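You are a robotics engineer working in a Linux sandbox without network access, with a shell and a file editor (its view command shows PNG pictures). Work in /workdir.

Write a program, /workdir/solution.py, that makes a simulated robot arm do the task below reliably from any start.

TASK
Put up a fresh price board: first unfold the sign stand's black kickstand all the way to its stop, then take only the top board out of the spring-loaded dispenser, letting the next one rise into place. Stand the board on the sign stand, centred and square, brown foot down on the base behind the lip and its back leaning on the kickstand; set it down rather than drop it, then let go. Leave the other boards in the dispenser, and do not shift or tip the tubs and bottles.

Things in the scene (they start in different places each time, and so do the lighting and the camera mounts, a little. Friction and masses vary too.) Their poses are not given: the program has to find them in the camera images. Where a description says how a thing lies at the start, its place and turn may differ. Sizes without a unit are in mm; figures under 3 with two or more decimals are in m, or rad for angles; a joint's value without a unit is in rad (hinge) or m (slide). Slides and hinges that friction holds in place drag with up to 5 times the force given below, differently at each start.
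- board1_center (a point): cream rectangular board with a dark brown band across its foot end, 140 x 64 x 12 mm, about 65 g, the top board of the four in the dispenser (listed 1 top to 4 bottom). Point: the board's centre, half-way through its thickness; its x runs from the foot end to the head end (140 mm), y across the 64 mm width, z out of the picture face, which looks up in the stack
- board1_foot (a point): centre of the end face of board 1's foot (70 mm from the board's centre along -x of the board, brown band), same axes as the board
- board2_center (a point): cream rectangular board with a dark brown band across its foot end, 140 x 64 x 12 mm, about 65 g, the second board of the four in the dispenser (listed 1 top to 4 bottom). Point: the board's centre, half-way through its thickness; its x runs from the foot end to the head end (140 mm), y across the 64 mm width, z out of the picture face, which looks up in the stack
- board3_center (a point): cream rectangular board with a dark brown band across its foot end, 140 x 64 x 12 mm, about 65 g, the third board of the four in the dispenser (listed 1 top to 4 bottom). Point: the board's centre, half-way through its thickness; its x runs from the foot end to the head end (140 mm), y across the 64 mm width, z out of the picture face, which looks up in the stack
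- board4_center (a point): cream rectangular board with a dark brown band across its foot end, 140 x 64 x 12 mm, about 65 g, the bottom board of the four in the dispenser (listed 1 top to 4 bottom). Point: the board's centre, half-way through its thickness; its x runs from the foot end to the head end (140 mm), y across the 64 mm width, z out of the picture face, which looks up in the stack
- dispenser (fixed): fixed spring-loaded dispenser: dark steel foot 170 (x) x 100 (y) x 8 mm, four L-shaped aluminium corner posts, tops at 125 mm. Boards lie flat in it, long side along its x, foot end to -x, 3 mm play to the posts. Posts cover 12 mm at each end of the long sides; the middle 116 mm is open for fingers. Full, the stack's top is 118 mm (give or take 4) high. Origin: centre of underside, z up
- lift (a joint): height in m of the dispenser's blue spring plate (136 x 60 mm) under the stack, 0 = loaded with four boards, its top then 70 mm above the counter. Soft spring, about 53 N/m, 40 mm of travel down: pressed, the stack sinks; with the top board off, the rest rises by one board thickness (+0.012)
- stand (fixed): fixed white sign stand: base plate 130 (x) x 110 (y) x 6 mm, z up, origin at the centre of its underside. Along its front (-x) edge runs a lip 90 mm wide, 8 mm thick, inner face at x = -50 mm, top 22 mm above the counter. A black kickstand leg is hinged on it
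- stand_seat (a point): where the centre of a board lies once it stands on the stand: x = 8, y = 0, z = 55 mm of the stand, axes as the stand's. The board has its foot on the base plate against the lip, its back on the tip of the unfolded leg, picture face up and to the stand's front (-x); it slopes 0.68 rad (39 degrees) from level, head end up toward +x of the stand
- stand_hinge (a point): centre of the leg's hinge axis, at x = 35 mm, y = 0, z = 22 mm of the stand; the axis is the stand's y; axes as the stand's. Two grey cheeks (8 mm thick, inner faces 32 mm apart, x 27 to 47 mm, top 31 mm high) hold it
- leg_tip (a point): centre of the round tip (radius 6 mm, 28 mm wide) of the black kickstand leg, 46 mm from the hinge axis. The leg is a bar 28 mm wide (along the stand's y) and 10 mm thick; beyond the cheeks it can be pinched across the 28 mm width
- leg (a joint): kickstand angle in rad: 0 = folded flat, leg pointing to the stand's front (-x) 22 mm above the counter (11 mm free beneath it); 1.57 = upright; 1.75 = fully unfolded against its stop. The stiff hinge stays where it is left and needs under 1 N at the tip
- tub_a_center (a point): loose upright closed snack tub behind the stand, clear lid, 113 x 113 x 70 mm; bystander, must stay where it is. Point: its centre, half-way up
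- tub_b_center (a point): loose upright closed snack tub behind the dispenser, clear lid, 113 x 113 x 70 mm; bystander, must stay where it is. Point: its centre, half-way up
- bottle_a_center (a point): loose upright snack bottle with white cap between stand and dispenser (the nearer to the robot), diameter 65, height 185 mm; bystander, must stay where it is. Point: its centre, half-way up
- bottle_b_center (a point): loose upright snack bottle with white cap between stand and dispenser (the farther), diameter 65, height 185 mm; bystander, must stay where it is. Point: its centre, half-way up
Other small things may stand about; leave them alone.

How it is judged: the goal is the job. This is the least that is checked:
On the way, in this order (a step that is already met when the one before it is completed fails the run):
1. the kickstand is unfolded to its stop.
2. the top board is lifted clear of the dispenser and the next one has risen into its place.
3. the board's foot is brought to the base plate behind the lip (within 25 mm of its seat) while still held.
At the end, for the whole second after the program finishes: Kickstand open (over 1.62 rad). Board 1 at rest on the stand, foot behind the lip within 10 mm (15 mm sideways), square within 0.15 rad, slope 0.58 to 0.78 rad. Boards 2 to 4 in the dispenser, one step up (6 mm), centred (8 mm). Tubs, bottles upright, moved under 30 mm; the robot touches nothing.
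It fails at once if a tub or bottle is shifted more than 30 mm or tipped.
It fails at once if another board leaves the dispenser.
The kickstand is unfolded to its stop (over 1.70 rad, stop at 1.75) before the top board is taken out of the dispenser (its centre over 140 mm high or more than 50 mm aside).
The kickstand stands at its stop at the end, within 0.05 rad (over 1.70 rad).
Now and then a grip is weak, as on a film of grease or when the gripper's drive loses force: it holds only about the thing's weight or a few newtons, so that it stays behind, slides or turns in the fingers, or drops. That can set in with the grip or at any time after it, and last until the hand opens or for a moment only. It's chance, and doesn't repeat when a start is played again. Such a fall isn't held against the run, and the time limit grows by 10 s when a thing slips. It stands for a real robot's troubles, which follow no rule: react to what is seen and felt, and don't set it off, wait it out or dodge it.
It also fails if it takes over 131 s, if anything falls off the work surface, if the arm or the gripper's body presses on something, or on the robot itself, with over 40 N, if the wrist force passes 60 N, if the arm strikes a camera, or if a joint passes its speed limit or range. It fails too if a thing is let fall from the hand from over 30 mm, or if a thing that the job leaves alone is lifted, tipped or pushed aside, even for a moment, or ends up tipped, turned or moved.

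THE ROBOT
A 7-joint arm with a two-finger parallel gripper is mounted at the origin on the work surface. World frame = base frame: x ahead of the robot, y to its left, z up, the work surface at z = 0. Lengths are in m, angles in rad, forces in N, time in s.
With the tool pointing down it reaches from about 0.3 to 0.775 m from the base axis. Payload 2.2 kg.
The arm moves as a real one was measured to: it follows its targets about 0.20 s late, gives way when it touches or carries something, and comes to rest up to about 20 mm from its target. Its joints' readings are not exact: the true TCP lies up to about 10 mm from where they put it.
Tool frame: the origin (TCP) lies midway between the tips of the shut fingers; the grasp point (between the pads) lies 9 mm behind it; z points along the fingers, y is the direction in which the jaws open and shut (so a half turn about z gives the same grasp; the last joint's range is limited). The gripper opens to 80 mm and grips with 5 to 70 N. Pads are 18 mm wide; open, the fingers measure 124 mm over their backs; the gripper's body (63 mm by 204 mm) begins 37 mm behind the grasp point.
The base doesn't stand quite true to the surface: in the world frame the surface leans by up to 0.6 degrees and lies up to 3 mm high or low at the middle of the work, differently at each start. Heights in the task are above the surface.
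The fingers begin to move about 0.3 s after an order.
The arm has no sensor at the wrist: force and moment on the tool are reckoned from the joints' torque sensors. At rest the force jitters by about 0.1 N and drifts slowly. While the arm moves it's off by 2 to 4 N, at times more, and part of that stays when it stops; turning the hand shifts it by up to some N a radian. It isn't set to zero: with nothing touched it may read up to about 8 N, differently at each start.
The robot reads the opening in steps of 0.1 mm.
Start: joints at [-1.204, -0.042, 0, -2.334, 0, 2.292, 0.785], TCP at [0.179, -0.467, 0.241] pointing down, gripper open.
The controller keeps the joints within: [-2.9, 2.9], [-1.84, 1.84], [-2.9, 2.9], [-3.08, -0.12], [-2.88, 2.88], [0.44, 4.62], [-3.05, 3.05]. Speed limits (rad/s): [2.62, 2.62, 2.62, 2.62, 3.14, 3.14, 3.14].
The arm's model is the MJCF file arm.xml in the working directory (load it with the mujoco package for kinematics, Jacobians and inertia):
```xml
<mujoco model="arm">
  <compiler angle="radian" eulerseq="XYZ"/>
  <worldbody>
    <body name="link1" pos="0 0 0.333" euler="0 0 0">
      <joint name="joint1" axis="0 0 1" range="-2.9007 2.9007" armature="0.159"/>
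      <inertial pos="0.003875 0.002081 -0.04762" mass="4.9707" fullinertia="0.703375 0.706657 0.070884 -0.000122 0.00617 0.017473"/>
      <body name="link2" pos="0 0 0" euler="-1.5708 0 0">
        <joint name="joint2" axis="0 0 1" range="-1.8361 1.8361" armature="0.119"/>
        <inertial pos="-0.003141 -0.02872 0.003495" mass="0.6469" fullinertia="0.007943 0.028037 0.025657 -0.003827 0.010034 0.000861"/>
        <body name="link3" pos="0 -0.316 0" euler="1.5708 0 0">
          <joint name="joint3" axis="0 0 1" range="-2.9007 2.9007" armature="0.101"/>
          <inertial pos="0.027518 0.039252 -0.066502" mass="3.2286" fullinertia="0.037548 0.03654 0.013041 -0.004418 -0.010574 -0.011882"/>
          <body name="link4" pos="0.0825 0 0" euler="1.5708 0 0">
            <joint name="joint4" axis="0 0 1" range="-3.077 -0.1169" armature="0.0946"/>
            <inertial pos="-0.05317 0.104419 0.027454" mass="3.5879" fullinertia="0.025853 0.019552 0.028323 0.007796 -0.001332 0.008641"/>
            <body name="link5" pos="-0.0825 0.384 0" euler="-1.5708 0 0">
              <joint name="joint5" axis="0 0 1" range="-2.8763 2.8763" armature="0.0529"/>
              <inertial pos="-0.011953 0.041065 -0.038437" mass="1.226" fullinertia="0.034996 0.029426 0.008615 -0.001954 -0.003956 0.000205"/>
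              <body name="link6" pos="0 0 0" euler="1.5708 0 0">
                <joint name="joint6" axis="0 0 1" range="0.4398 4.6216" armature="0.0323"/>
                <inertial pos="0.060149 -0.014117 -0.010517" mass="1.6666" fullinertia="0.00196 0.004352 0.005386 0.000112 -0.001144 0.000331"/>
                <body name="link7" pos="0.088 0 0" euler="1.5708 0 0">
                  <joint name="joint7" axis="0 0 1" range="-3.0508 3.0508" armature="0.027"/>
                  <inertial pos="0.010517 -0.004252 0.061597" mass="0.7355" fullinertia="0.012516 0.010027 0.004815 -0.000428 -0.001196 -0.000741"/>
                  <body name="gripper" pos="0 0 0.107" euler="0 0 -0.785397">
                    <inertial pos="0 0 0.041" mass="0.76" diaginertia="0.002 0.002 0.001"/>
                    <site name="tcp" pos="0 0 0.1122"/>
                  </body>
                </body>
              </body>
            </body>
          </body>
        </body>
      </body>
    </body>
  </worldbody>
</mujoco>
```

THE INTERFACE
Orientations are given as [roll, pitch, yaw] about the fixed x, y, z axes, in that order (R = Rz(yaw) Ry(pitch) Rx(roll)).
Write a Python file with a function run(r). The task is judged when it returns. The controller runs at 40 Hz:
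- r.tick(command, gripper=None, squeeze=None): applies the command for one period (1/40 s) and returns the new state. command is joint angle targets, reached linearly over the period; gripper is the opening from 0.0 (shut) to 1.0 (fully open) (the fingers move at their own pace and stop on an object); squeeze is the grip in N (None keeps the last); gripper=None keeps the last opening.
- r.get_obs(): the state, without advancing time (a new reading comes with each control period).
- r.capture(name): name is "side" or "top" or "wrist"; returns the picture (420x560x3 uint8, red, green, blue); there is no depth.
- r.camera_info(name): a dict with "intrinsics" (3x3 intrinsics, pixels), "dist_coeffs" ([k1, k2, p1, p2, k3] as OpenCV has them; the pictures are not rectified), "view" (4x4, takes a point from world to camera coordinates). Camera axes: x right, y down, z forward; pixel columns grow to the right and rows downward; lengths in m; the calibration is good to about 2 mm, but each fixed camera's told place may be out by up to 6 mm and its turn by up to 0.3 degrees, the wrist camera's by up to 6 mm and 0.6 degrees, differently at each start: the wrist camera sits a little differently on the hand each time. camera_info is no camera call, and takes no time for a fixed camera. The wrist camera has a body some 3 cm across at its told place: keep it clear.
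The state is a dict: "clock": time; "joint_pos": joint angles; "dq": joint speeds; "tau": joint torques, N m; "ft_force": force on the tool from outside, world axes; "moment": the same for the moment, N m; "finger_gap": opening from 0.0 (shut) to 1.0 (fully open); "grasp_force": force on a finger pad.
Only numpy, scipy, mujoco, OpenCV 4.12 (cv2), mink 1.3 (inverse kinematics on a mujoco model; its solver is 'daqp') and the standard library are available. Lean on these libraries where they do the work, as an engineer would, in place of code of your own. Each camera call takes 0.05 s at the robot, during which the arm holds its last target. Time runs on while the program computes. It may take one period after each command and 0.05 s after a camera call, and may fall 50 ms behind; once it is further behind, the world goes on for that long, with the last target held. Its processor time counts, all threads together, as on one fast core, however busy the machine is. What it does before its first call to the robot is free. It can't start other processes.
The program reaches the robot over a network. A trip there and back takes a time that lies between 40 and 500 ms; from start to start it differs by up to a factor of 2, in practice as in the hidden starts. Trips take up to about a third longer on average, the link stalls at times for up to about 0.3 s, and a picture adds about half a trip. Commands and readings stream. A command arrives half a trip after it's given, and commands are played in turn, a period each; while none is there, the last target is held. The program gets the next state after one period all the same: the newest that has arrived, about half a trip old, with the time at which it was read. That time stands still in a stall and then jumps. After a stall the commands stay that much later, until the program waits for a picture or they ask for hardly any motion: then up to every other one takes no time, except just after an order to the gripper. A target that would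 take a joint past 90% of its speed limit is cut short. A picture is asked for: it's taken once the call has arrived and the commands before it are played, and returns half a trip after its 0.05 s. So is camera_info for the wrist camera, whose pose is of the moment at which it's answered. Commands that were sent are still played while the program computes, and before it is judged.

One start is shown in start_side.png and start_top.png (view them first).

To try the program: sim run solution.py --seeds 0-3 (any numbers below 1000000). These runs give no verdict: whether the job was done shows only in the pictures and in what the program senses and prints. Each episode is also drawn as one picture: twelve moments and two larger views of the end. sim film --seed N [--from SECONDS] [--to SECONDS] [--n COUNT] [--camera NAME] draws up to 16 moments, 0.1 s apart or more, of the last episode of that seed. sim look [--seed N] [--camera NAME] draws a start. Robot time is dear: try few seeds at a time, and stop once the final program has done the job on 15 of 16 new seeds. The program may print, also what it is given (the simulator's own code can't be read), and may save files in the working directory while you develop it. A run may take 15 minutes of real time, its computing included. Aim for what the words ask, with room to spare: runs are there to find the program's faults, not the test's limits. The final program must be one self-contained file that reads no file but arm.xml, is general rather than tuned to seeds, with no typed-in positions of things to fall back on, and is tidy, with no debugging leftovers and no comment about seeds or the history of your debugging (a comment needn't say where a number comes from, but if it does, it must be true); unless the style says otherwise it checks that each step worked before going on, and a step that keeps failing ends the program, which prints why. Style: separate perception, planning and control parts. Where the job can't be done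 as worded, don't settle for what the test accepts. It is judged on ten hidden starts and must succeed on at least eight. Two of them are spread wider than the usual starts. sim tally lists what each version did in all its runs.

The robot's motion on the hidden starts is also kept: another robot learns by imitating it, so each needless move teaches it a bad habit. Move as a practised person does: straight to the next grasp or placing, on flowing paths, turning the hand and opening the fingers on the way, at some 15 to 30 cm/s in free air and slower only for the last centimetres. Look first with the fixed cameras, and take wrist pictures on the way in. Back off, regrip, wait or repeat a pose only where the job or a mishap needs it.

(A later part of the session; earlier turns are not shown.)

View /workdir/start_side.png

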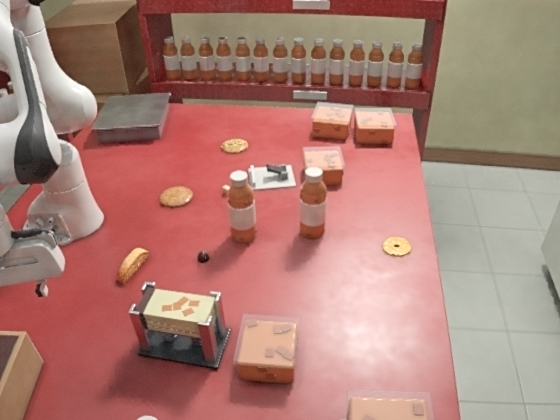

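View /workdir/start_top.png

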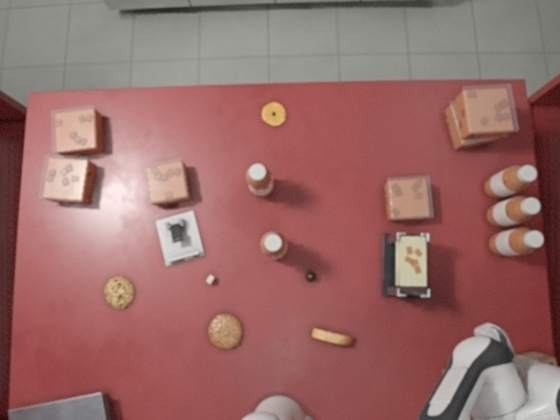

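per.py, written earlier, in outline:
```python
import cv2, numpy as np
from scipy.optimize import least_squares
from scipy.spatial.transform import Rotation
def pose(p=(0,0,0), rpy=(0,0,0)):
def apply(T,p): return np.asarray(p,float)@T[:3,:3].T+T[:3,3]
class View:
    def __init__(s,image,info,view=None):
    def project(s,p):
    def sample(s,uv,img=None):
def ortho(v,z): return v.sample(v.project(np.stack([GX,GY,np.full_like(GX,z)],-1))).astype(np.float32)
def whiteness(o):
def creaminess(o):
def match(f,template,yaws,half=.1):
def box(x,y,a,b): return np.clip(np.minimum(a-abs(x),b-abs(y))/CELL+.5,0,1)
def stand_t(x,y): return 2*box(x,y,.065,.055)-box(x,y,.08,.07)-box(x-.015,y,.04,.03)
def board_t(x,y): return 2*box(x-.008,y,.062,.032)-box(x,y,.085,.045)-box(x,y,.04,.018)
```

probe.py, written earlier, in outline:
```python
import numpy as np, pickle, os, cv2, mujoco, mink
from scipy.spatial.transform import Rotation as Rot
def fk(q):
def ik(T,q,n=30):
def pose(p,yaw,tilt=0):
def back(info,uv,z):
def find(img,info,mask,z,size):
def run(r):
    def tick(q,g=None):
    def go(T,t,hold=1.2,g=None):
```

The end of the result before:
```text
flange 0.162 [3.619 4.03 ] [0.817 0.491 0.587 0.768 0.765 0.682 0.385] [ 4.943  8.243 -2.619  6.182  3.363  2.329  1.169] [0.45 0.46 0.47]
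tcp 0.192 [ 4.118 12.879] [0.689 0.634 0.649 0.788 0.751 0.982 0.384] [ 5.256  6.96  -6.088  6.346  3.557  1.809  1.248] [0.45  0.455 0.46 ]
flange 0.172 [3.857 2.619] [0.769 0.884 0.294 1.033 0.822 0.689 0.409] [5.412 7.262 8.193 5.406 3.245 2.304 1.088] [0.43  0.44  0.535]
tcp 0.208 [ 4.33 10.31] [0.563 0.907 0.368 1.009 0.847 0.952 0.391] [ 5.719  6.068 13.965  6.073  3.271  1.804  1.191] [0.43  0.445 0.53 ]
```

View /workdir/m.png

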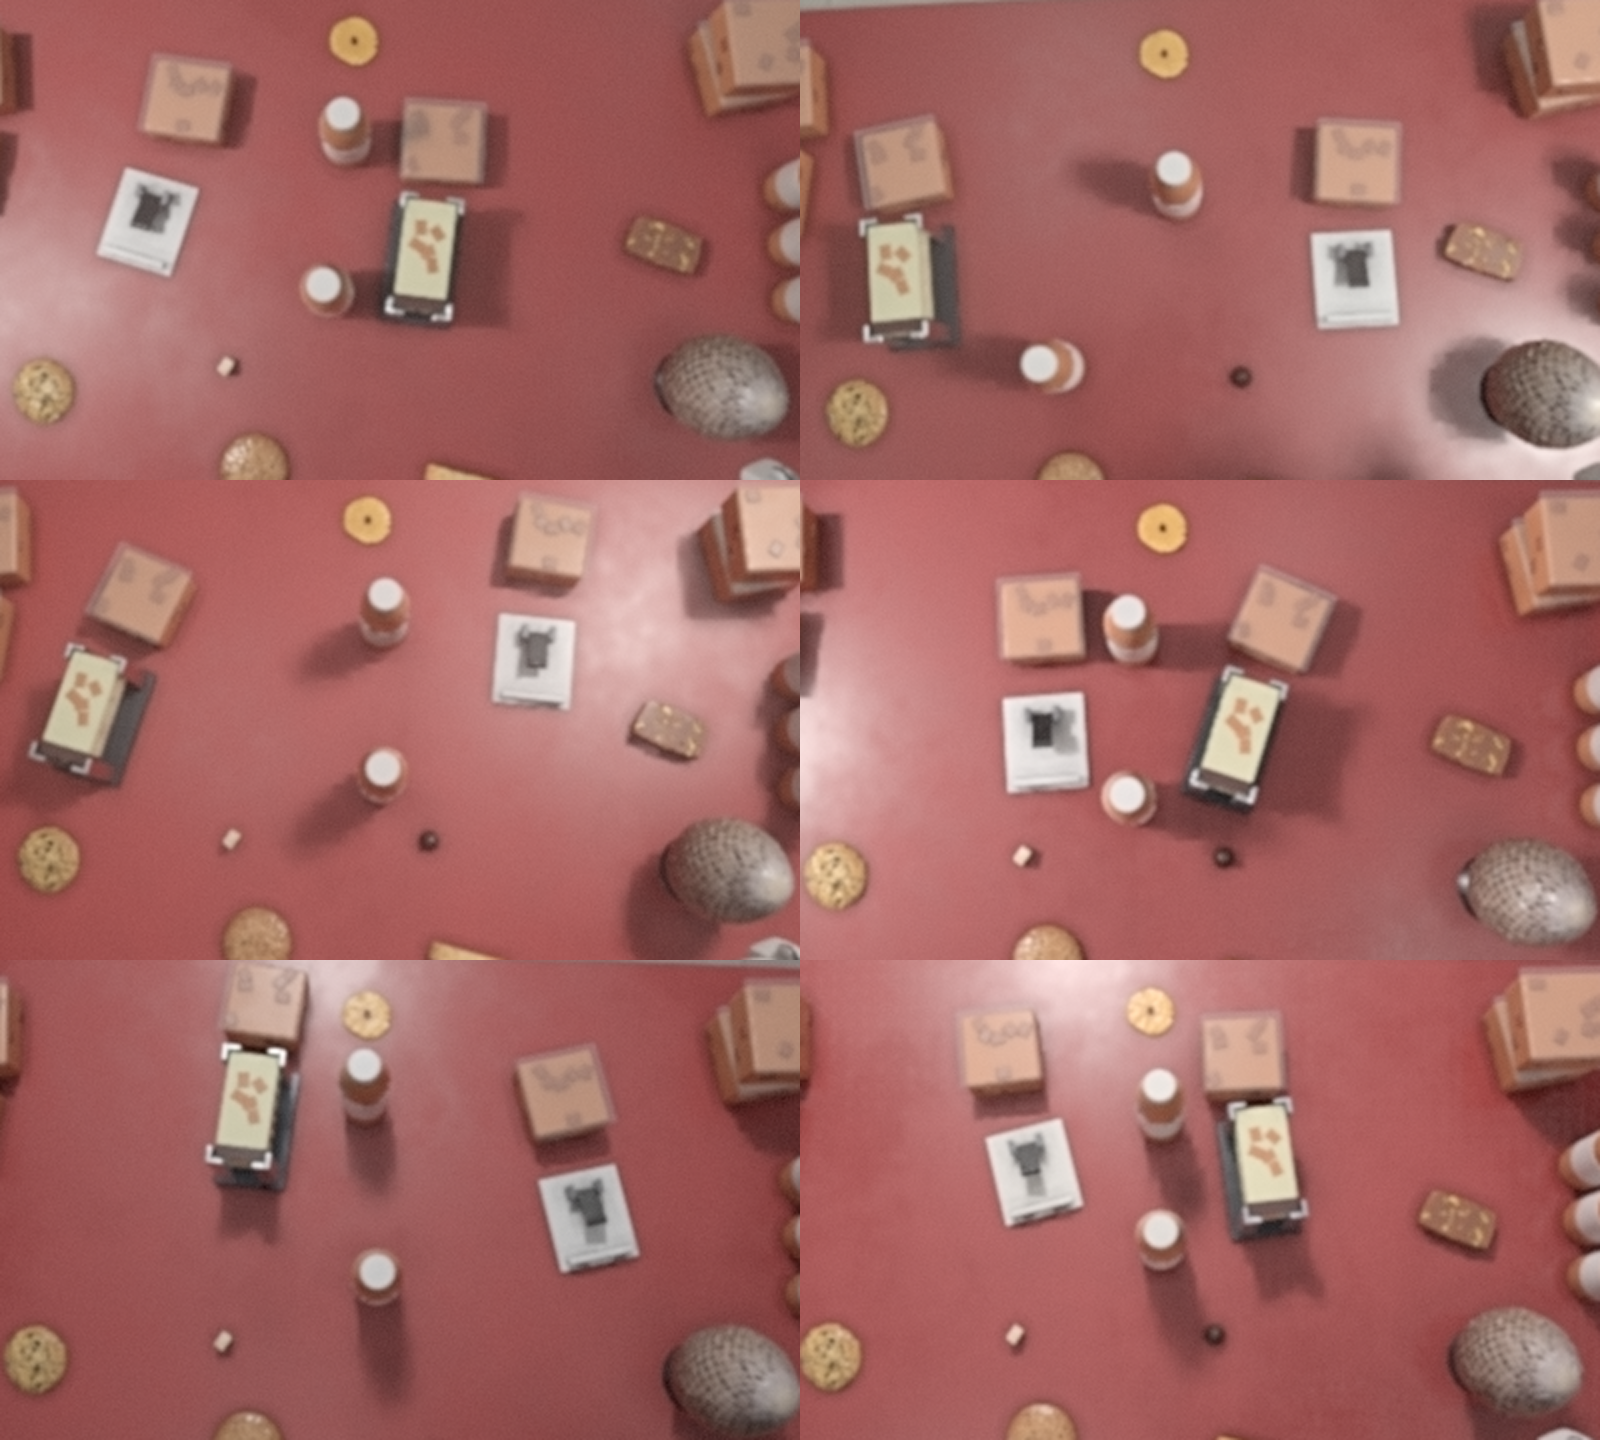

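```bash
cd /workdir; cat >> per.py <<'E'

def moved(T,x):
    D=np.eye(4); D[:3,:3]=cv2.Rodrigues(np.asarray(x[3:6],float))[0]; D[:3,3]=x[:3]; return T@D
def along(segments,spacing,trim=.0015):
    P,Tn=[],[]
    for a,b in np.asarray(segments,float):
        L=np.linalg.norm(b-a); t=(b-a)/L; s=np.linspace(trim,L-trim,max(2,int(L/spacing)))
        P.append(a+s[:,None]*t); Tn.append(np.tile(t,(len(s),1)))
    return np.vstack(P),np.vstack(Tn)
def steps(view,P,Tn,reach):
    uv=view.project(P); t=view.project(P+1e-4*Tn)-uv; t/=np.linalg.norm(t,axis=1,keepdims=True)+1e-12
    n=np.c_[t[:,1],-t[:,0]]
    s=np.arange(-reach-1.5,reach+1.6,.5)
    g=view.image[...,1].astype(np.float32)
    pr=sum(view.sample(uv[:,None]+s[:,None]*n[:,None]+k*t[:,None],g) for k in(-1.5,0,1.5))/3
    d=pr[:,4:]-pr[:,:-4]; s=s[2:-2]
    rel=d/(pr[:,4:]+pr[:,:-4]+30)
    i=(d*np.exp(-.5*(s/reach)**2))[:,1:-1].argmax(1)+1; k=np.arange(len(i))
    a,b,c=d[k,i-1],d[k,i],d[k,i+1]
    off=s[i]+.5*np.clip(.5*(a-c)/np.minimum(a-2*b+c,-1e-3),-1,1)
    ok=(rel[k,i]>.05)&(uv>3).all(1)&(uv<[556,416]).all(1)
    return uv+off[:,None]*n,n,ok
def fit(view,T,segs,sigma,reaches=(10,5,2.5),spacing=.004):
    x=np.zeros(6)
    for r in reaches:
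        P,Tn=along(segs(moved(T,x)) if callable(segs) else segs,spacing); M=moved(T,x)
        uv,n,ok=steps(view,apply(M,P),Tn@M[:3,:3].T,r)
        f=lambda y:np.r_[((view.project(apply(moved(T,y*sigma),P[ok]))-uv[ok])*n[ok]).sum(1),y*.5]
        x=least_squares(f,x/sigma,loss='cauchy',f_scale=max(r/5,.5),max_nfev=15).x*sigma
    e=f(x/sigma)[:-6]
    return moved(T,x),(abs(e)<1).sum()/len(P),np.sqrt(np.mean(e[abs(e)<1]**2))
def ring(p): return [(p[i],p[(i+1)%len(p)]) for i in range(len(p))]
def stand_edges(view):
    def f(T):
        e=apply(np.linalg.inv(view.view@T),[0,0,0]); z=lambda out:0 if out else .006
        a,b,c,d=z(e[0]>.065),z(e[1]>.055),z(e[1]<-.055),z(e[0]<-.065)
        return [((.065,-.055,a),(.065,.055,a)),((.065,.055,b),(-.065,.055,b)),((-.065,-.055,c),(.065,-.055,c)),((-.065,.055,d),(-.065,.046,d)),((-.065,-.046,d),(-.065,-.055,d)),
          ((-.058,.045,.022),(-.058,-.045,.022)) if e[0]>0 else ((-.065,.045,d),(-.065,-.045,d))]
    return f
E
cat > an5.py <<'E'
import pickle,glob
from per import *
from probe import fk
np.set_printoptions(precision=4,suppress=True,linewidth=170)
out=[]
for f in sorted(glob.glob('d/p_*')):
    D=pickle.load(open(f,'rb')); X=D['wrist_i']['view']@fk(D['obs']['joint_pos'])
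    for tag,im,o0,o,n in D['pics'][:7]:
        v=View(im,D['wrist_i'],X@np.linalg.inv(fk(o['joint_pos'])))
        if tag=='s':
            S=D['S'];T=pose([S[1],S[2],0],[0,0,S[3]]); r=fit(v,T,stand_edges(v),np.array([.02]*3+[.03,.03,.1]),(25,12,5,2.5))
        else:
            S=D['B'];T=pose([S[1],S[2],.118],[0,0,S[3]])@pose([-.008,0,0]) if n==D['pics'][4][4] else r[0]
            r=fit(v,T,[((.07,-.032,0),(.07,.032,0)),((.07,.032,0),(-.054,.032,0)),((-.054,-.032,0),(.07,-.032,0)),((-.054,.032,0),(-.054,-.032,0))],np.array([.02]*3+[.02,.02,.1]),(25,12,5,2.5))
            a,b=np.meshgrid(np.arange(.08,-.08,-.0002),np.arange(.045,-.045,-.0002),indexing='ij')
            o=v.sample(v.project(apply(r[0],np.stack([a,b,0*a],-1))))[...,::-1].copy()
            cv2.rectangle(o,(65,50),(385,750),(255,0,0));cv2.line(o,(0,670),(450,670),(255,0,0)); out.append(o)
        print(tag,r[0][:3,3],Rotation.from_matrix(r[0][:3,:3]).as_euler('xyz'),r[1:])
cv2.imwrite('m.png',np.vstack([np.hstack(out[:3]),np.hstack(out[3:])]))
D=pickle.load(open('d/p_0.539.pkl','rb'))
cv2.imwrite('m1.png',cv2.resize(D['side'][130:420,60:400,::-1],None,fx=4,fy=4,interpolation=cv2.INTER_CUBIC))
E
python an5.py
```

View /workdir/m.png

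View /workdir/m1.png

```text
s [ 0.5092 -0.1138  0.0109] [ 0.0051 -0.0051  0.1403] (np.float64(1.0), np.float64(0.15754989656489674))
s [ 0.5102 -0.1134  0.0097] [ 0.0085 -0.0045  0.1423] (np.float64(0.9914529914529915), np.float64(0.17118776306090355))
s [ 0.5107 -0.1131  0.0095] [ 0.0072 -0.0002  0.1436] (np.float64(0.9914529914529915), np.float64(0.17538594841360022))
s [ 0.5095 -0.1102  0.0122] [-0.1389 -0.0118  0.1475] (np.float64(0.7350427350427351), np.float64(0.32574533538754324))
b [0.4614 0.287  0.1302] [ 0.0072  0.0221 -0.2838] (np.float64(0.9042553191489362), np.float64(0.283476685008227))
b [0.4653 0.2856 0.1318] [-0.0018  0.0689 -0.2697] (np.float64(0.6914893617021277), np.float64(0.3425091412919542))
b [0.4649 0.2858 0.1287] [ 0.0889  0.0066 -0.2861] (np.float64(0.4787234042553192), np.float64(0.24114024154835595))
s [ 0.5264 -0.2936  0.0046] [-0.002  -0.0117 -0.2704] (np.float64(1.0), np.float64(0.14100157539357502))
s [ 0.5274 -0.292   0.0034] [-0.0018 -0.0098 -0.2684] (np.float64(0.9914529914529915), np.float64(0.1665525414562352))
s [ 0.528  -0.2914  0.0032] [-0.0048 -0.0046 -0.2671] (np.float64(0.9914529914529915), np.float64(0.1131359288115911))
s [ 0.5286 -0.2898  0.0061] [-0.1139 -0.0252 -0.27  ] (np.float64(0.8205128205128205), np.float64(0.36998135896254897))
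b [0.4188 0.2574 0.1257] [ 0.0163  0.08   -0.26  ] (np.float64(0.7127659574468085), np.float64(0.30928538133248146))
b [0.4196 0.2588 0.1245] [ 0.014   0.0754 -0.2591] (np.float64(0.6914893617021277), np.float64(0.333112287205732))
b [0.4211 0.2589 0.1226] [ 0.0184 -0.0077 -0.2473] (np.float64(0.6063829787234043), np.float64(0.22609773969116664))
```

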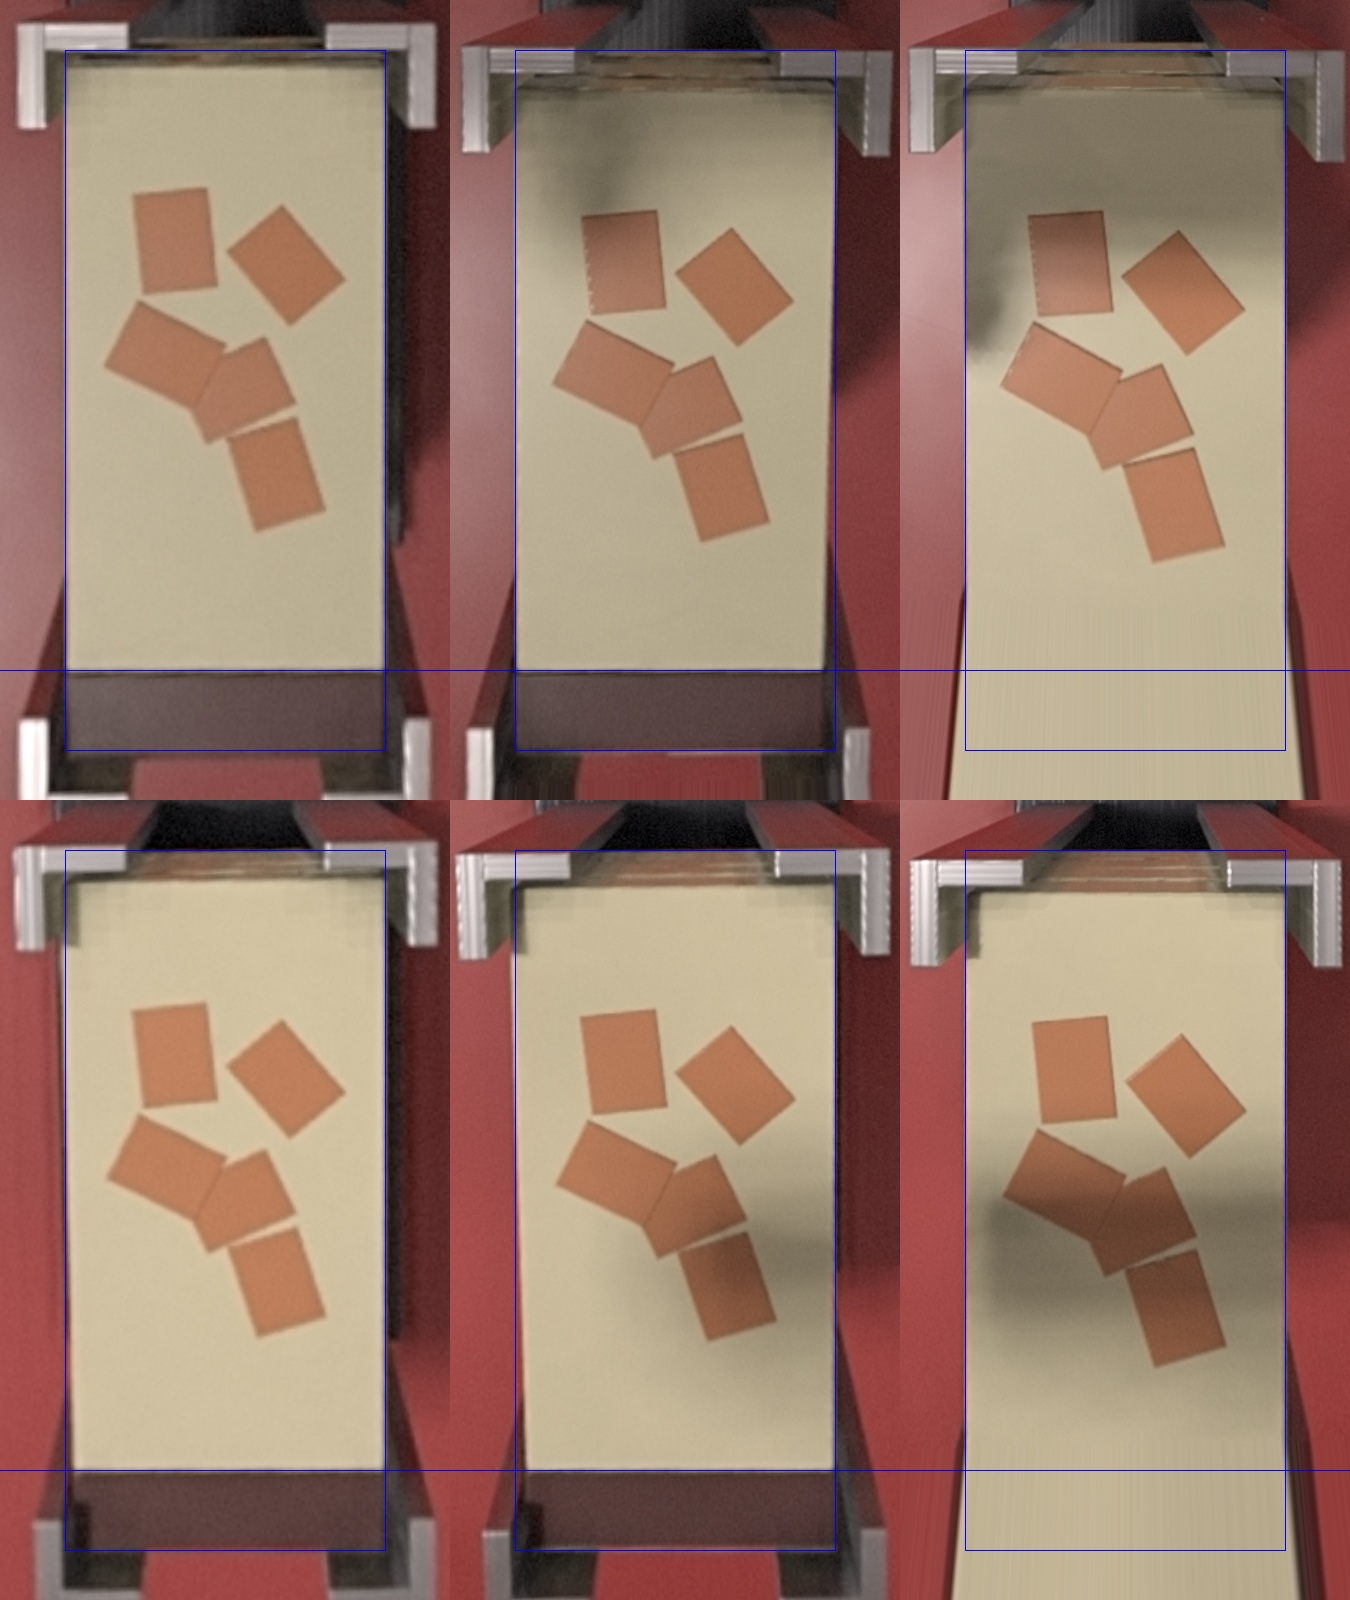

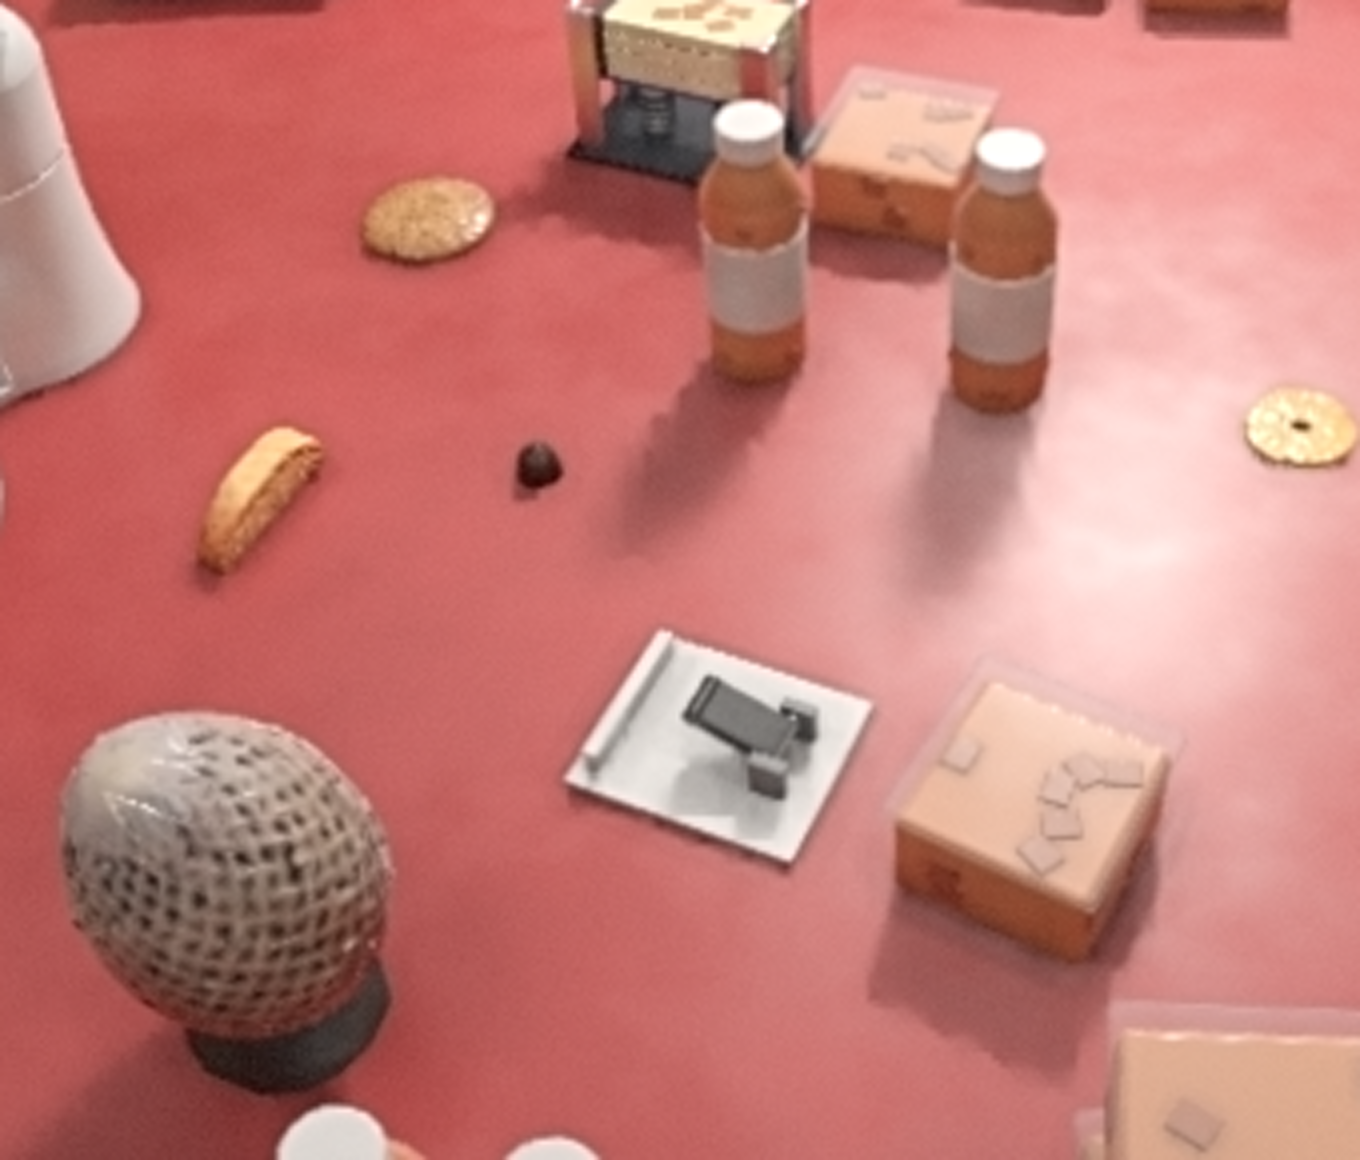

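```bash
cd /workdir; mkdir -p src; cat > src/head.py <<'E'
"""Unfold the sign stand's kickstand and put the dispenser's top board on it.

Parts: geometry, perception, planning, control, and the job that ties them together.
Lengths are in m and angles in rad; a pose is a 4x4 matrix.
"""
from collections import deque
from dataclasses import dataclass, field
from itertools import product

import cv2
import mink
import mujoco
import numpy as np
from scipy.interpolate import BSpline, CubicSpline
from scipy.ndimage import gaussian_filter1d
from scipy.optimize import least_squares
from scipy.spatial.transform import Rotation

cv2.setNumThreads(1)


class Failure(Exception):
    """A step cannot be done; the message says why."""


# ======================================================================== geometry

DT = 1 / 40
FULL_GAP = 0.080
PAD_HALF = 0.009                        # half a pad's width; also grasp point to fingertip
BOARD_HALF = np.array([0.070, 0.032, 0.006])
HINGE = np.array([0.035, 0.0, 0.022])   # in the stand's frame
LEG_LENGTH, LEG_WIDTH, LEG_TIP_RADIUS, LEG_STOP = 0.046, 0.028, 0.006, 1.75
SEAT, SLOPE = np.array([0.008, 0.0, 0.055]), 0.68
STACK_TOP, POST_TOP = 0.118, 0.125
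BOTTLE_RADIUS, BOTTLE_HEIGHT = 0.0325, 0.185
TUB_HALF, TUB_HEIGHT = 0.0565, 0.070

inv = np.linalg.inv


def pose(position=(0, 0, 0), turn=(0, 0, 0)):
    """Pose from a position and a rotation vector."""
    T = np.eye(4)
    T[:3, :3] = cv2.Rodrigues(np.asarray(turn, float))[0]
    T[:3, 3] = position
    return T


def apply(T, points):
    return np.asarray(points, float) @ T[:3, :3].T + T[:3, 3]


def shifted(T, offset):
    """T moved by an offset given in the frame that T is expressed in."""
    return pose(offset) @ T


def turn_of(T):
    return Rotation.from_matrix(T[..., :3, :3]).as_rotvec()


def yaw_of(T):
    return np.arctan2(T[1, 0], T[0, 0])


def pitch_of(T):
    """How far T's x axis is raised about y."""
    return np.arctan2(T[2, 0], T[0, 0])


def hand_pose(position, tilt=0.0, roll=0.0, yaw=0.0):
    """Tool pointing down with its jaws along y; a positive tilt leans its body toward -x."""
    return (pose(position, (0, 0, yaw)) @ pose(turn=(roll, 0, 0))
            @ pose(turn=(0, -tilt, 0)) @ pose(turn=(np.pi, 0, 0)))


def backed(tool, distance):
    return tool @ pose((0, 0, -distance))


def leg_point(angle, radius=LEG_LENGTH):
    return HINGE + radius * np.array([-np.cos(angle), 0, np.sin(angle)])


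class Kinematics:
    """The arm's model: poses, inverse kinematics and dynamics terms."""

    def __init__(self):
        self.model = mujoco.MjModel.from_xml_path("arm.xml")
        self.data = mujoco.MjData(self.model)
        self.config = mink.Configuration(self.model)
        self.reach = mink.FrameTask("tcp", "site", position_cost=100.0, orientation_cost=30.0, lm_damping=0.02)
        self.posture = mink.PostureTask(self.model, cost=[0, 0, 0.5, 0, 0.35, 0, 0])
        self.posture.set_target(np.zeros(7))
        self.limits = [mink.ConfigurationLimit(self.model, min_distance_from_limits=0.08)]

    def tool(self, q):
        self.config.update(q)
        return self.config.get_transform_frame_to_world("tcp", "site").as_matrix()

    def link(self, q, name):
        self.config.update(q)
        return self.config.get_transform_frame_to_world(name, "body").as_matrix()

    def solve(self, tool, q, rounds):
        self.config.update(q)
        self.reach.set_target(mink.SE3.from_matrix(tool))
        for _ in range(rounds):
            step = mink.solve_ik(self.config, [self.reach, self.posture], 1.0, "daqp", damping=0.5, limits=self.limits)
            self.config.integrate_inplace(step / max(1.0, np.abs(step).max() / 0.4), 1.0)
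        return self.config.q

    def dynamics(self, q, dq, ddq):
        """Torque that the motion takes apart from gravity, and the flange's 6x7 Jacobian."""
        model, data = self.model, self.data
        data.qpos[:], data.qvel[:], data.qacc[:] = q, 0, 0
        mujoco.mj_inverse(model, data)
        gravity = data.qfrc_inverse.copy()
        data.qvel[:], data.qacc[:] = dq, ddq
        mujoco.mj_inverse(model, data)
        jacobian = np.zeros((6, 7))
        mujoco.mj_jacBody(model, data, jacobian[:3], jacobian[3:], model.body("gripper").id)
        return data.qfrc_inverse - gravity, jacobian


def curve(corners, count):
    """Poses along a smooth curve from the first pose to the last that rounds the ones between."""
    corners = np.array(corners)
    origin = corners[-1][:3, :3]
    control = np.c_[corners[:, :3, 3], turn_of(origin.T @ corners[:, :3, :3])]
    degree = min(2, len(corners) - 1)
    knots = np.r_[[0] * degree, np.linspace(0, 1, len(corners) - degree + 1), [1] * degree]
    dense = BSpline(knots, control, degree)(np.linspace(0, 1, 300))
    length = np.r_[0, np.cumsum(np.linalg.norm(np.diff(dense, axis=0) * [1, 1, 1, .1, .1, .1], axis=1) + 1e-9)]
    even = np.array([np.interp(np.linspace(0, length[-1], count), length, c) for c in dense.T]).T
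    poses = np.tile(np.eye(4), (count, 1, 1))
    poses[:, :3, 3] = even[:, :3]
    poses[:, :3, :3] = origin @ Rotation.from_rotvec(even[:, 3:]).as_matrix()
    return poses

E
cat > src/control.py <<'E'

# ======================================================================== control

class Arm:
    """Smooth tool motions on a soft, late arm, and the gripper.

    The arm behaves as a spring and damper between target and joints, partly in joint space and
    partly at the flange, with dry friction and an unmodelled load (fitted to recorded motions).
    Targets are offset by the stretch that this predicts; a slow integrator removes the rest.
    """
    JOINT_SPRING = np.diag([40.0, 30, 50, 25, 35, 25, 10])
    JOINT_DAMPER = np.diag([5.4, 7.4, 5.6, 5.9, 3.3, 2.3, 1.15])
    FLANGE_SPRING = np.array([400.0] * 3 + [15.0] * 3)
    FLANGE_DAMPER = np.array([37.0] * 3 + [2.0] * 3)
    FRICTION = np.array([0.45, 0.75, 0.4, 0.75, 0.72, 0.58, 0.36])
    LOAD = 3.8
    ACCELERATION = 0.6
    JOINT_SPEED = 1.3

    def __init__(self, robot, kinematics):
        self.robot, self.kin = robot, kinematics
        self.state = robot.get_obs()
        self.q = np.array(self.state["joint_pos"])      # where the joints are meant to be
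        self.sent = deque([self.q] * 32, maxlen=32)
        self.sliding = np.zeros(7)                      # direction in which friction was last overcome
        self.trim = np.zeros(7)                         # integrated torque

    @property
    def goal(self):
        return self.kin.tool(self.q)

    @property
    def tool(self):
        return self.kin.tool(self.state["joint_pos"])

    @property
    def gap(self):
        return self.state["finger_gap"] * FULL_GAP

    @property
    def still(self):
        return np.abs(self.state["dq"]).max() < 0.012

    def tick(self, dq=np.zeros(7), ddq=np.zeros(7), free=True, **gripper):
        """One period toward self.q. The integrator runs only while the tool is free of contact."""
        inertial, J = self.kin.dynamics(self.q, dq, ddq)
        spring = self.JOINT_SPRING + J.T * self.FLANGE_SPRING @ J
        damper = self.JOINT_DAMPER + J.T * self.FLANGE_DAMPER @ J
        self.sliding += (np.sign(dq) - self.sliding) * np.minimum(np.abs(dq) * DT / 0.001, 0.4)
        self.sent.append(self.q)
        if free:
            # The delay varies, so the reading is compared with the nearest of the recent targets.
            errors = np.array(self.sent)[:-8] - self.state["joint_pos"]
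            error = errors[np.linalg.norm(errors, axis=1).argmin()]
            gain = 1.2 / (1 + (np.linalg.norm(self.state["dq"]) / 0.3) ** 2)
            self.trim = np.clip(self.trim + gain * DT * spring @ error, -2.5, 2.5)
        torque = inertial + damper @ dq + self.FRICTION * self.sliding + self.LOAD * J[2] + self.trim
        self.state = self.robot.tick(self.q + np.linalg.solve(spring, torque), **gripper)

    def trajectory(self, corners, speed, leave, arrive):
        """Joint angles, speeds and accelerations per period, slower near the ends where asked."""
        corners = [self.goal, *corners]
        span = sum(np.linalg.norm(b[:3, 3] - a[:3, 3]) for a, b in zip(corners, corners[1:]))
        poses = curve(corners, int(np.clip(span / 0.012, 8, 45)))
        knots = [self.q]
        for target in poses[1:]:
            knots.append(self.kin.solve(target, knots[-1], 2))
        knots[-1] = self.kin.solve(poses[-1], knots[-1], 2)
        if np.abs(self.kin.tool(knots[-1]) - poses[-1]).max() > 0.004:
            raise Failure("a pose is out of the arm's reach")
        path = CubicSpline(np.linspace(0, 1, len(knots)), knots)
        u = np.linspace(0, 1, 200)
        hops = np.linalg.norm(np.diff(poses[:, :3, 3], axis=0), axis=1).sum()
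        length = max(hops, 0.1 * np.linalg.norm(turn_of(inv(poses[0]) @ poses[-1])), 1e-4)
        s = u * length
        limit = np.minimum.reduce([
            np.full_like(s, speed), leave + 4 * s, arrive + 4 * (length - s),
            self.JOINT_SPEED * length / (np.abs(path(u, 1)).max(axis=1) + 1e-9),
            np.sqrt(1.5 * length ** 2 / (np.abs(path(u, 2)).max(axis=1) + 1e-9)) * 1.5])
        limit[[0, -1]] = 0
        v = np.sqrt((limit ** 2 + 2 * self.ACCELERATION * np.abs(s[:, None] - s)).min(axis=1))
        times = np.r_[0, np.cumsum(2 * np.diff(s) / (v[1:] + v[:-1]))]
        progress = np.interp(np.arange(-4 * DT, times[-1] + 5 * DT, DT), times, u)
        q = gaussian_filter1d(path(progress), 2.0, axis=0, mode="nearest", truncate=2.0)
        dq = np.gradient(q, DT, axis=0)
        return q, dq, gaussian_filter1d(np.gradient(dq, DT, axis=0), 1.5, axis=0, mode="constant")

    def move(self, corners, speed=0.28, leave=1.0, arrive=1.0, free=True, gap=None, abort=None):
        """Follow a curve that ends at the last pose; False if abort() cut it short."""
        gripper = {} if gap is None else {"gripper": gap / FULL_GAP}
        for self.q, dq, ddq in zip(*self.trajectory(corners, speed, leave, arrive)):
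            self.tick(dq, ddq, free, **gripper)
            gripper = {}
            if abort and abort():
                self.brake(dq)
                return False
        return True

    def brake(self, dq, periods=12):
        for left in np.linspace(1, 0, periods):
            self.q = self.q + left * dq * DT
            self.tick(left * dq, -dq / (periods * DT), free=False)

    def wait(self, done, timeout, free=False):
        for _ in range(round(timeout / DT)):
            if done():
                return True
            self.tick(free=free)
        return done()

    def settle(self, tolerance, timeout=2.5):
        """Wait until the tool is within the tolerance (per world axis) of its goal."""
        goal = self.goal[:3, 3]
        return self.wait(lambda: self.still and (np.abs(self.tool[:3, 3] - goal) < tolerance).all(), timeout, True)

    def close(self, squeeze):
        """Shut the fingers and return the gap at which they stop."""
        start, gaps = self.gap, deque(maxlen=5)

        def stopped():
            gaps.append(self.gap)
            pressing = self.state["grasp_force"] > 0.5 * squeeze
            return len(gaps) == 5 and np.ptp(gaps) < 0.0003 and (pressing or self.gap < 0.002) and self.gap < start

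        self.tick(free=False, gripper=0.0, squeeze=squeeze)
        self.wait(stopped, 2.2)
        return self.gap

    def open(self, gap):
        """Open the fingers and return as soon as they are seen to part."""
        start = self.gap
        self.tick(free=False, gripper=gap / FULL_GAP)
        self.wait(lambda: self.gap > min(start + 0.002, gap - 0.002), 2.0)

    def picture(self, name):
        image = self.robot.capture(name)
        self.state = self.robot.get_obs()
        self.sent.extend([self.q] * 32)
        return image

E
cat > cal_tail.py <<'E'
import pickle,per
def run(r):
    kin=Kinematics();arm=Arm(r,kin);D={'log':[],'pics':[]}
    t0=r.tick
    class R:
        def __getattr__(s,n): return getattr(r,n)
        def tick(s,c,**k):
            o=r.tick(c,**k);D['log'].append((c.copy(),o,arm.q.copy(),arm.trim.copy()));return o
    arm.robot=R()
    top=per.View(r.capture('top'),r.camera_info('top'));wi=r.camera_info('wrist');D['wrist_i']=wi;D['obs']=r.get_obs();X=wi['view']@kin.tool(D['obs']['joint_pos'])
    D['top']=top.image;D['top_i']=r.camera_info('top')
    S=per.match(per.whiteness(per.ortho(top,.006)),per.stand_t,np.arange(-.4,.41,.05));S=pose([S[1],S[2],0],[0,0,S[3]])
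    def pic(tag,S,first=False):
        im=arm.picture('wrist');o=arm.state;v=per.View(im,wi,X@inv(arm.tool))
        T,a,b=per.fit(v,S,per.stand_edges(v),np.array([.02]*3+[.01,.01,.1]),(25,12,5,2.5) if first else (10,5,2.5))
        D['pics'].append((tag,im,o,T,len(D['log'])));print(tag,round(o['clock'],2),'trk',((arm.tool-arm.goal)[:3,3]*1e3).round(1),np.abs(o['dq']).max().round(3),(T[:3,3]*1e3).round(1),round(a,2),o['ft_force'].round(1));return T
    H=S@hand_pose([-.08,0,.18],.45)
    arm.move([shifted(arm.goal,[.03,.05,.09]),shifted(H,[-.03,-.05,.13]),H]);S=pic('tilt',S,True)
    arm.move([S@hand_pose([-.03,0,.17],0)]);S=pic('v',S)
    arm.move([S@hand_pose([0,0,.2],0,0,1.3)]);pic('yaw',S)
    arm.move([S@hand_pose([0,0,.2],0,0,-1.3)]);pic('yaw',S)
    arm.move([S@hand_pose([-.1,0,.16],.7)]);pic('tilt',S)
    arm.move([S@hand_pose([0,0,.09],0)],gap=.07);S=pic('v',S)
    arm.move([S@hand_pose([0,0,.03],0)],arrive=.03);arm.wait(lambda:False,.6,True);pic('low',S)
    arm.move([S@hand_pose([0,0,-.012],0)],speed=.02,free=False);arm.wait(lambda:False,.6);pic('touch',S)
    print('touch in stand frame',(apply(inv(S),arm.tool[:3,3])*1e3).round(1))
    arm.move([S@hand_pose([0,0,.12],0)],gap=.08);pic('v',S)
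    pickle.dump(D,open('d/c_%.3f.pkl'%S[0,3],'wb'))
E
(cat src/head.py src/control.py; echo "import sys; sys.path.insert(0,'/workdir')"; cat cal_tail.py) > cal.py; sim run cal.py --seeds 2,9,14
```

```text
seed 2: ran (24.61 s, 0.11 s of it while the program computed)
  peaks (forces smoothed over 0.04 s; joint_speed as a share of its limit): {'wrist_N': 12.2, 'joint_speed': 0.49}
  printed:
    tilt 3.7 trk [ 0.6 -0.4 -0.9] 0.002 [ 532.3 -288.7    1.4] 1.0 [ 0.4 -0.2 -0.9]
    v 5.41 trk [ 0.4 -0.9  0.4] 0.002 [ 528.2 -291.2    3.3] 1.0 [-0.6  0.6 -1.5]
    yaw 7.4 trk [-0.1 -0.   0.4] 0.001 [ 531.6 -295.7    5.8] 0.93 [-3.1  2.4 -2.1]
    yaw 10.43 trk [ 0.2  0.9 -0.3] 0.002 [ 529.2 -287.4    7.9] 0.88 [-0.1 -1.8 -3.4]
    tilt 13.16 trk [-0.5 -0.1 -1.3] 0.001 [ 530.1 -290.5   -2.6] 1.0 [-0.6  0.3 -1.5]
    v 15.58 trk [ 0.9 -0.9  0.3] 0.001 [ 527.9 -291.3    2.6] 0.98 [ 0.   1.9 -1.1]
    low 17.78 trk [ 0.1 -0.   1. ] 0.001 [ 528.9 -289.6    2.6] 0.59 [-0.5 -0.2 -2.1]
    touch 21.34 trk [ 0.5 -0.  18.7] 0.001 [ 528.7 -289.2    2.4] 0.4 [-3.7  2.1  8.6]
    touch in stand frame [ 0.6 -0.   6.7]
    v 23.14 trk [ 1.4 -1.3 -9.6] 0.001 [ 527.9 -290.6    2.4] 0.99 [-0.2  1.  -1.8]
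seed 9: stopped at 13.53 s: the program stopped with an error, or used up its computing time (13.53 s, 0.11 s of it while the program computed)
  peaks (forces smoothed over 0.04 s; joint_speed as a share of its limit): {'wrist_N': 1.31, 'joint_speed': 0.42}
  printed:
    Traceback (most recent call last):
      File "/workdir/cal.py", line 304, in run
        arm.move([S@hand_pose([-.1,0,.16],.7)]);pic('tilt',S)
        ~~~~~~~~^^^^^^^^^^^^^^^^^^^^^^^^^^^^^^^
      File "/workdir/cal.py", line 232, in move
        for self.q, dq, ddq in zip(*self.trajectory(corners, speed, leave, arrive)):
                                    ~~~~~~~~~~~~~~~^^^^^^^^^^^^^^^^^^^^^^^^^^^^^^^
      File "/workdir/cal.py", line 211, in trajectory
        raise Failure("a pose is out of the arm's reach")
    program.Failure: a pose is out of the arm's reach
    tilt 5.76 trk [ 1.3 -0.7 -1.1] 0.001 [518.9 261.8   5.5] 1.0 [-2.1  1.3 -0.6]
    v 7.75 trk [ 1.1 -0.3  0.6] 0.001 [518.3 262.1   6. ] 1.0 [-2.6  1.9 -1. ]
    yaw 10.03 trk [-0.3  0.   0.5] 0.001 [519.4 264.8   8.4] 0.91 [-6.3  1.1 -1. ]
    yaw 13.29 trk [-0.7  0.2 -0.2] 0.001 [514.1 260.   10.1] 0.88 [-1.  -2.  -0.9]
seed 14: stopped at 13.72 s: the program stopped with an error, or used up its computing time (13.72 s, 0.12 s of it while the program computed)
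  peaks (forces smoothed over 0.04 s; joint_speed as a share of its limit): {'wrist_N': 1.43, 'joint_speed': 0.42}
  printed:
    Traceback (most recent call last):
      File "/workdir/cal.py", line 304, in run
        arm.move([S@hand_pose([-.1,0,.16],.7)]);pic('tilt',S)
        ~~~~~~~~^^^^^^^^^^^^^^^^^^^^^^^^^^^^^^^
      File "/workdir/cal.py", line 232, in move
        for self.q, dq, ddq in zip(*self.trajectory(corners, speed, leave, arrive)):
                                    ~~~~~~~~~~~~~~~^^^^^^^^^^^^^^^^^^^^^^^^^^^^^^^
      File "/workdir/cal.py", line 211, in trajectory
        raise Failure("a pose is out of the arm's reach")
    program.Failure: a pose is out of the arm's reach
    tilt 5.86 trk [ 1.3 -0.5 -0.8] 0.0 [4.966e+02 3.202e+02 1.000e-01] 0.62 [ 2.5 -0.5 -1. ]
    v 7.98 trk [0.6 0.4 0.9] 0.001 [489.8 318.4   5.8] 0.99 [ 0.6  0.5 -1.5]
    yaw 10.21 trk [ 1.7 -0.2 -1.7] 0.002 [492.6 317.6   5.6] 0.97 [ 1.2  1.9 -1.6]
    yaw 13.44 trk [-0.2  0.8 -0.6] 0.001 [490.1 321.7   5.4] 1.0 [ 1.   1.7 -0.8]
seed 2 drawn, picture: /workdir/pics/film_9_2.png
seed 9 drawn, picture: /workdir/pics/film_9_9.png
seed 14 drawn, picture: /workdir/pics/film_9_14.png
3 run
```

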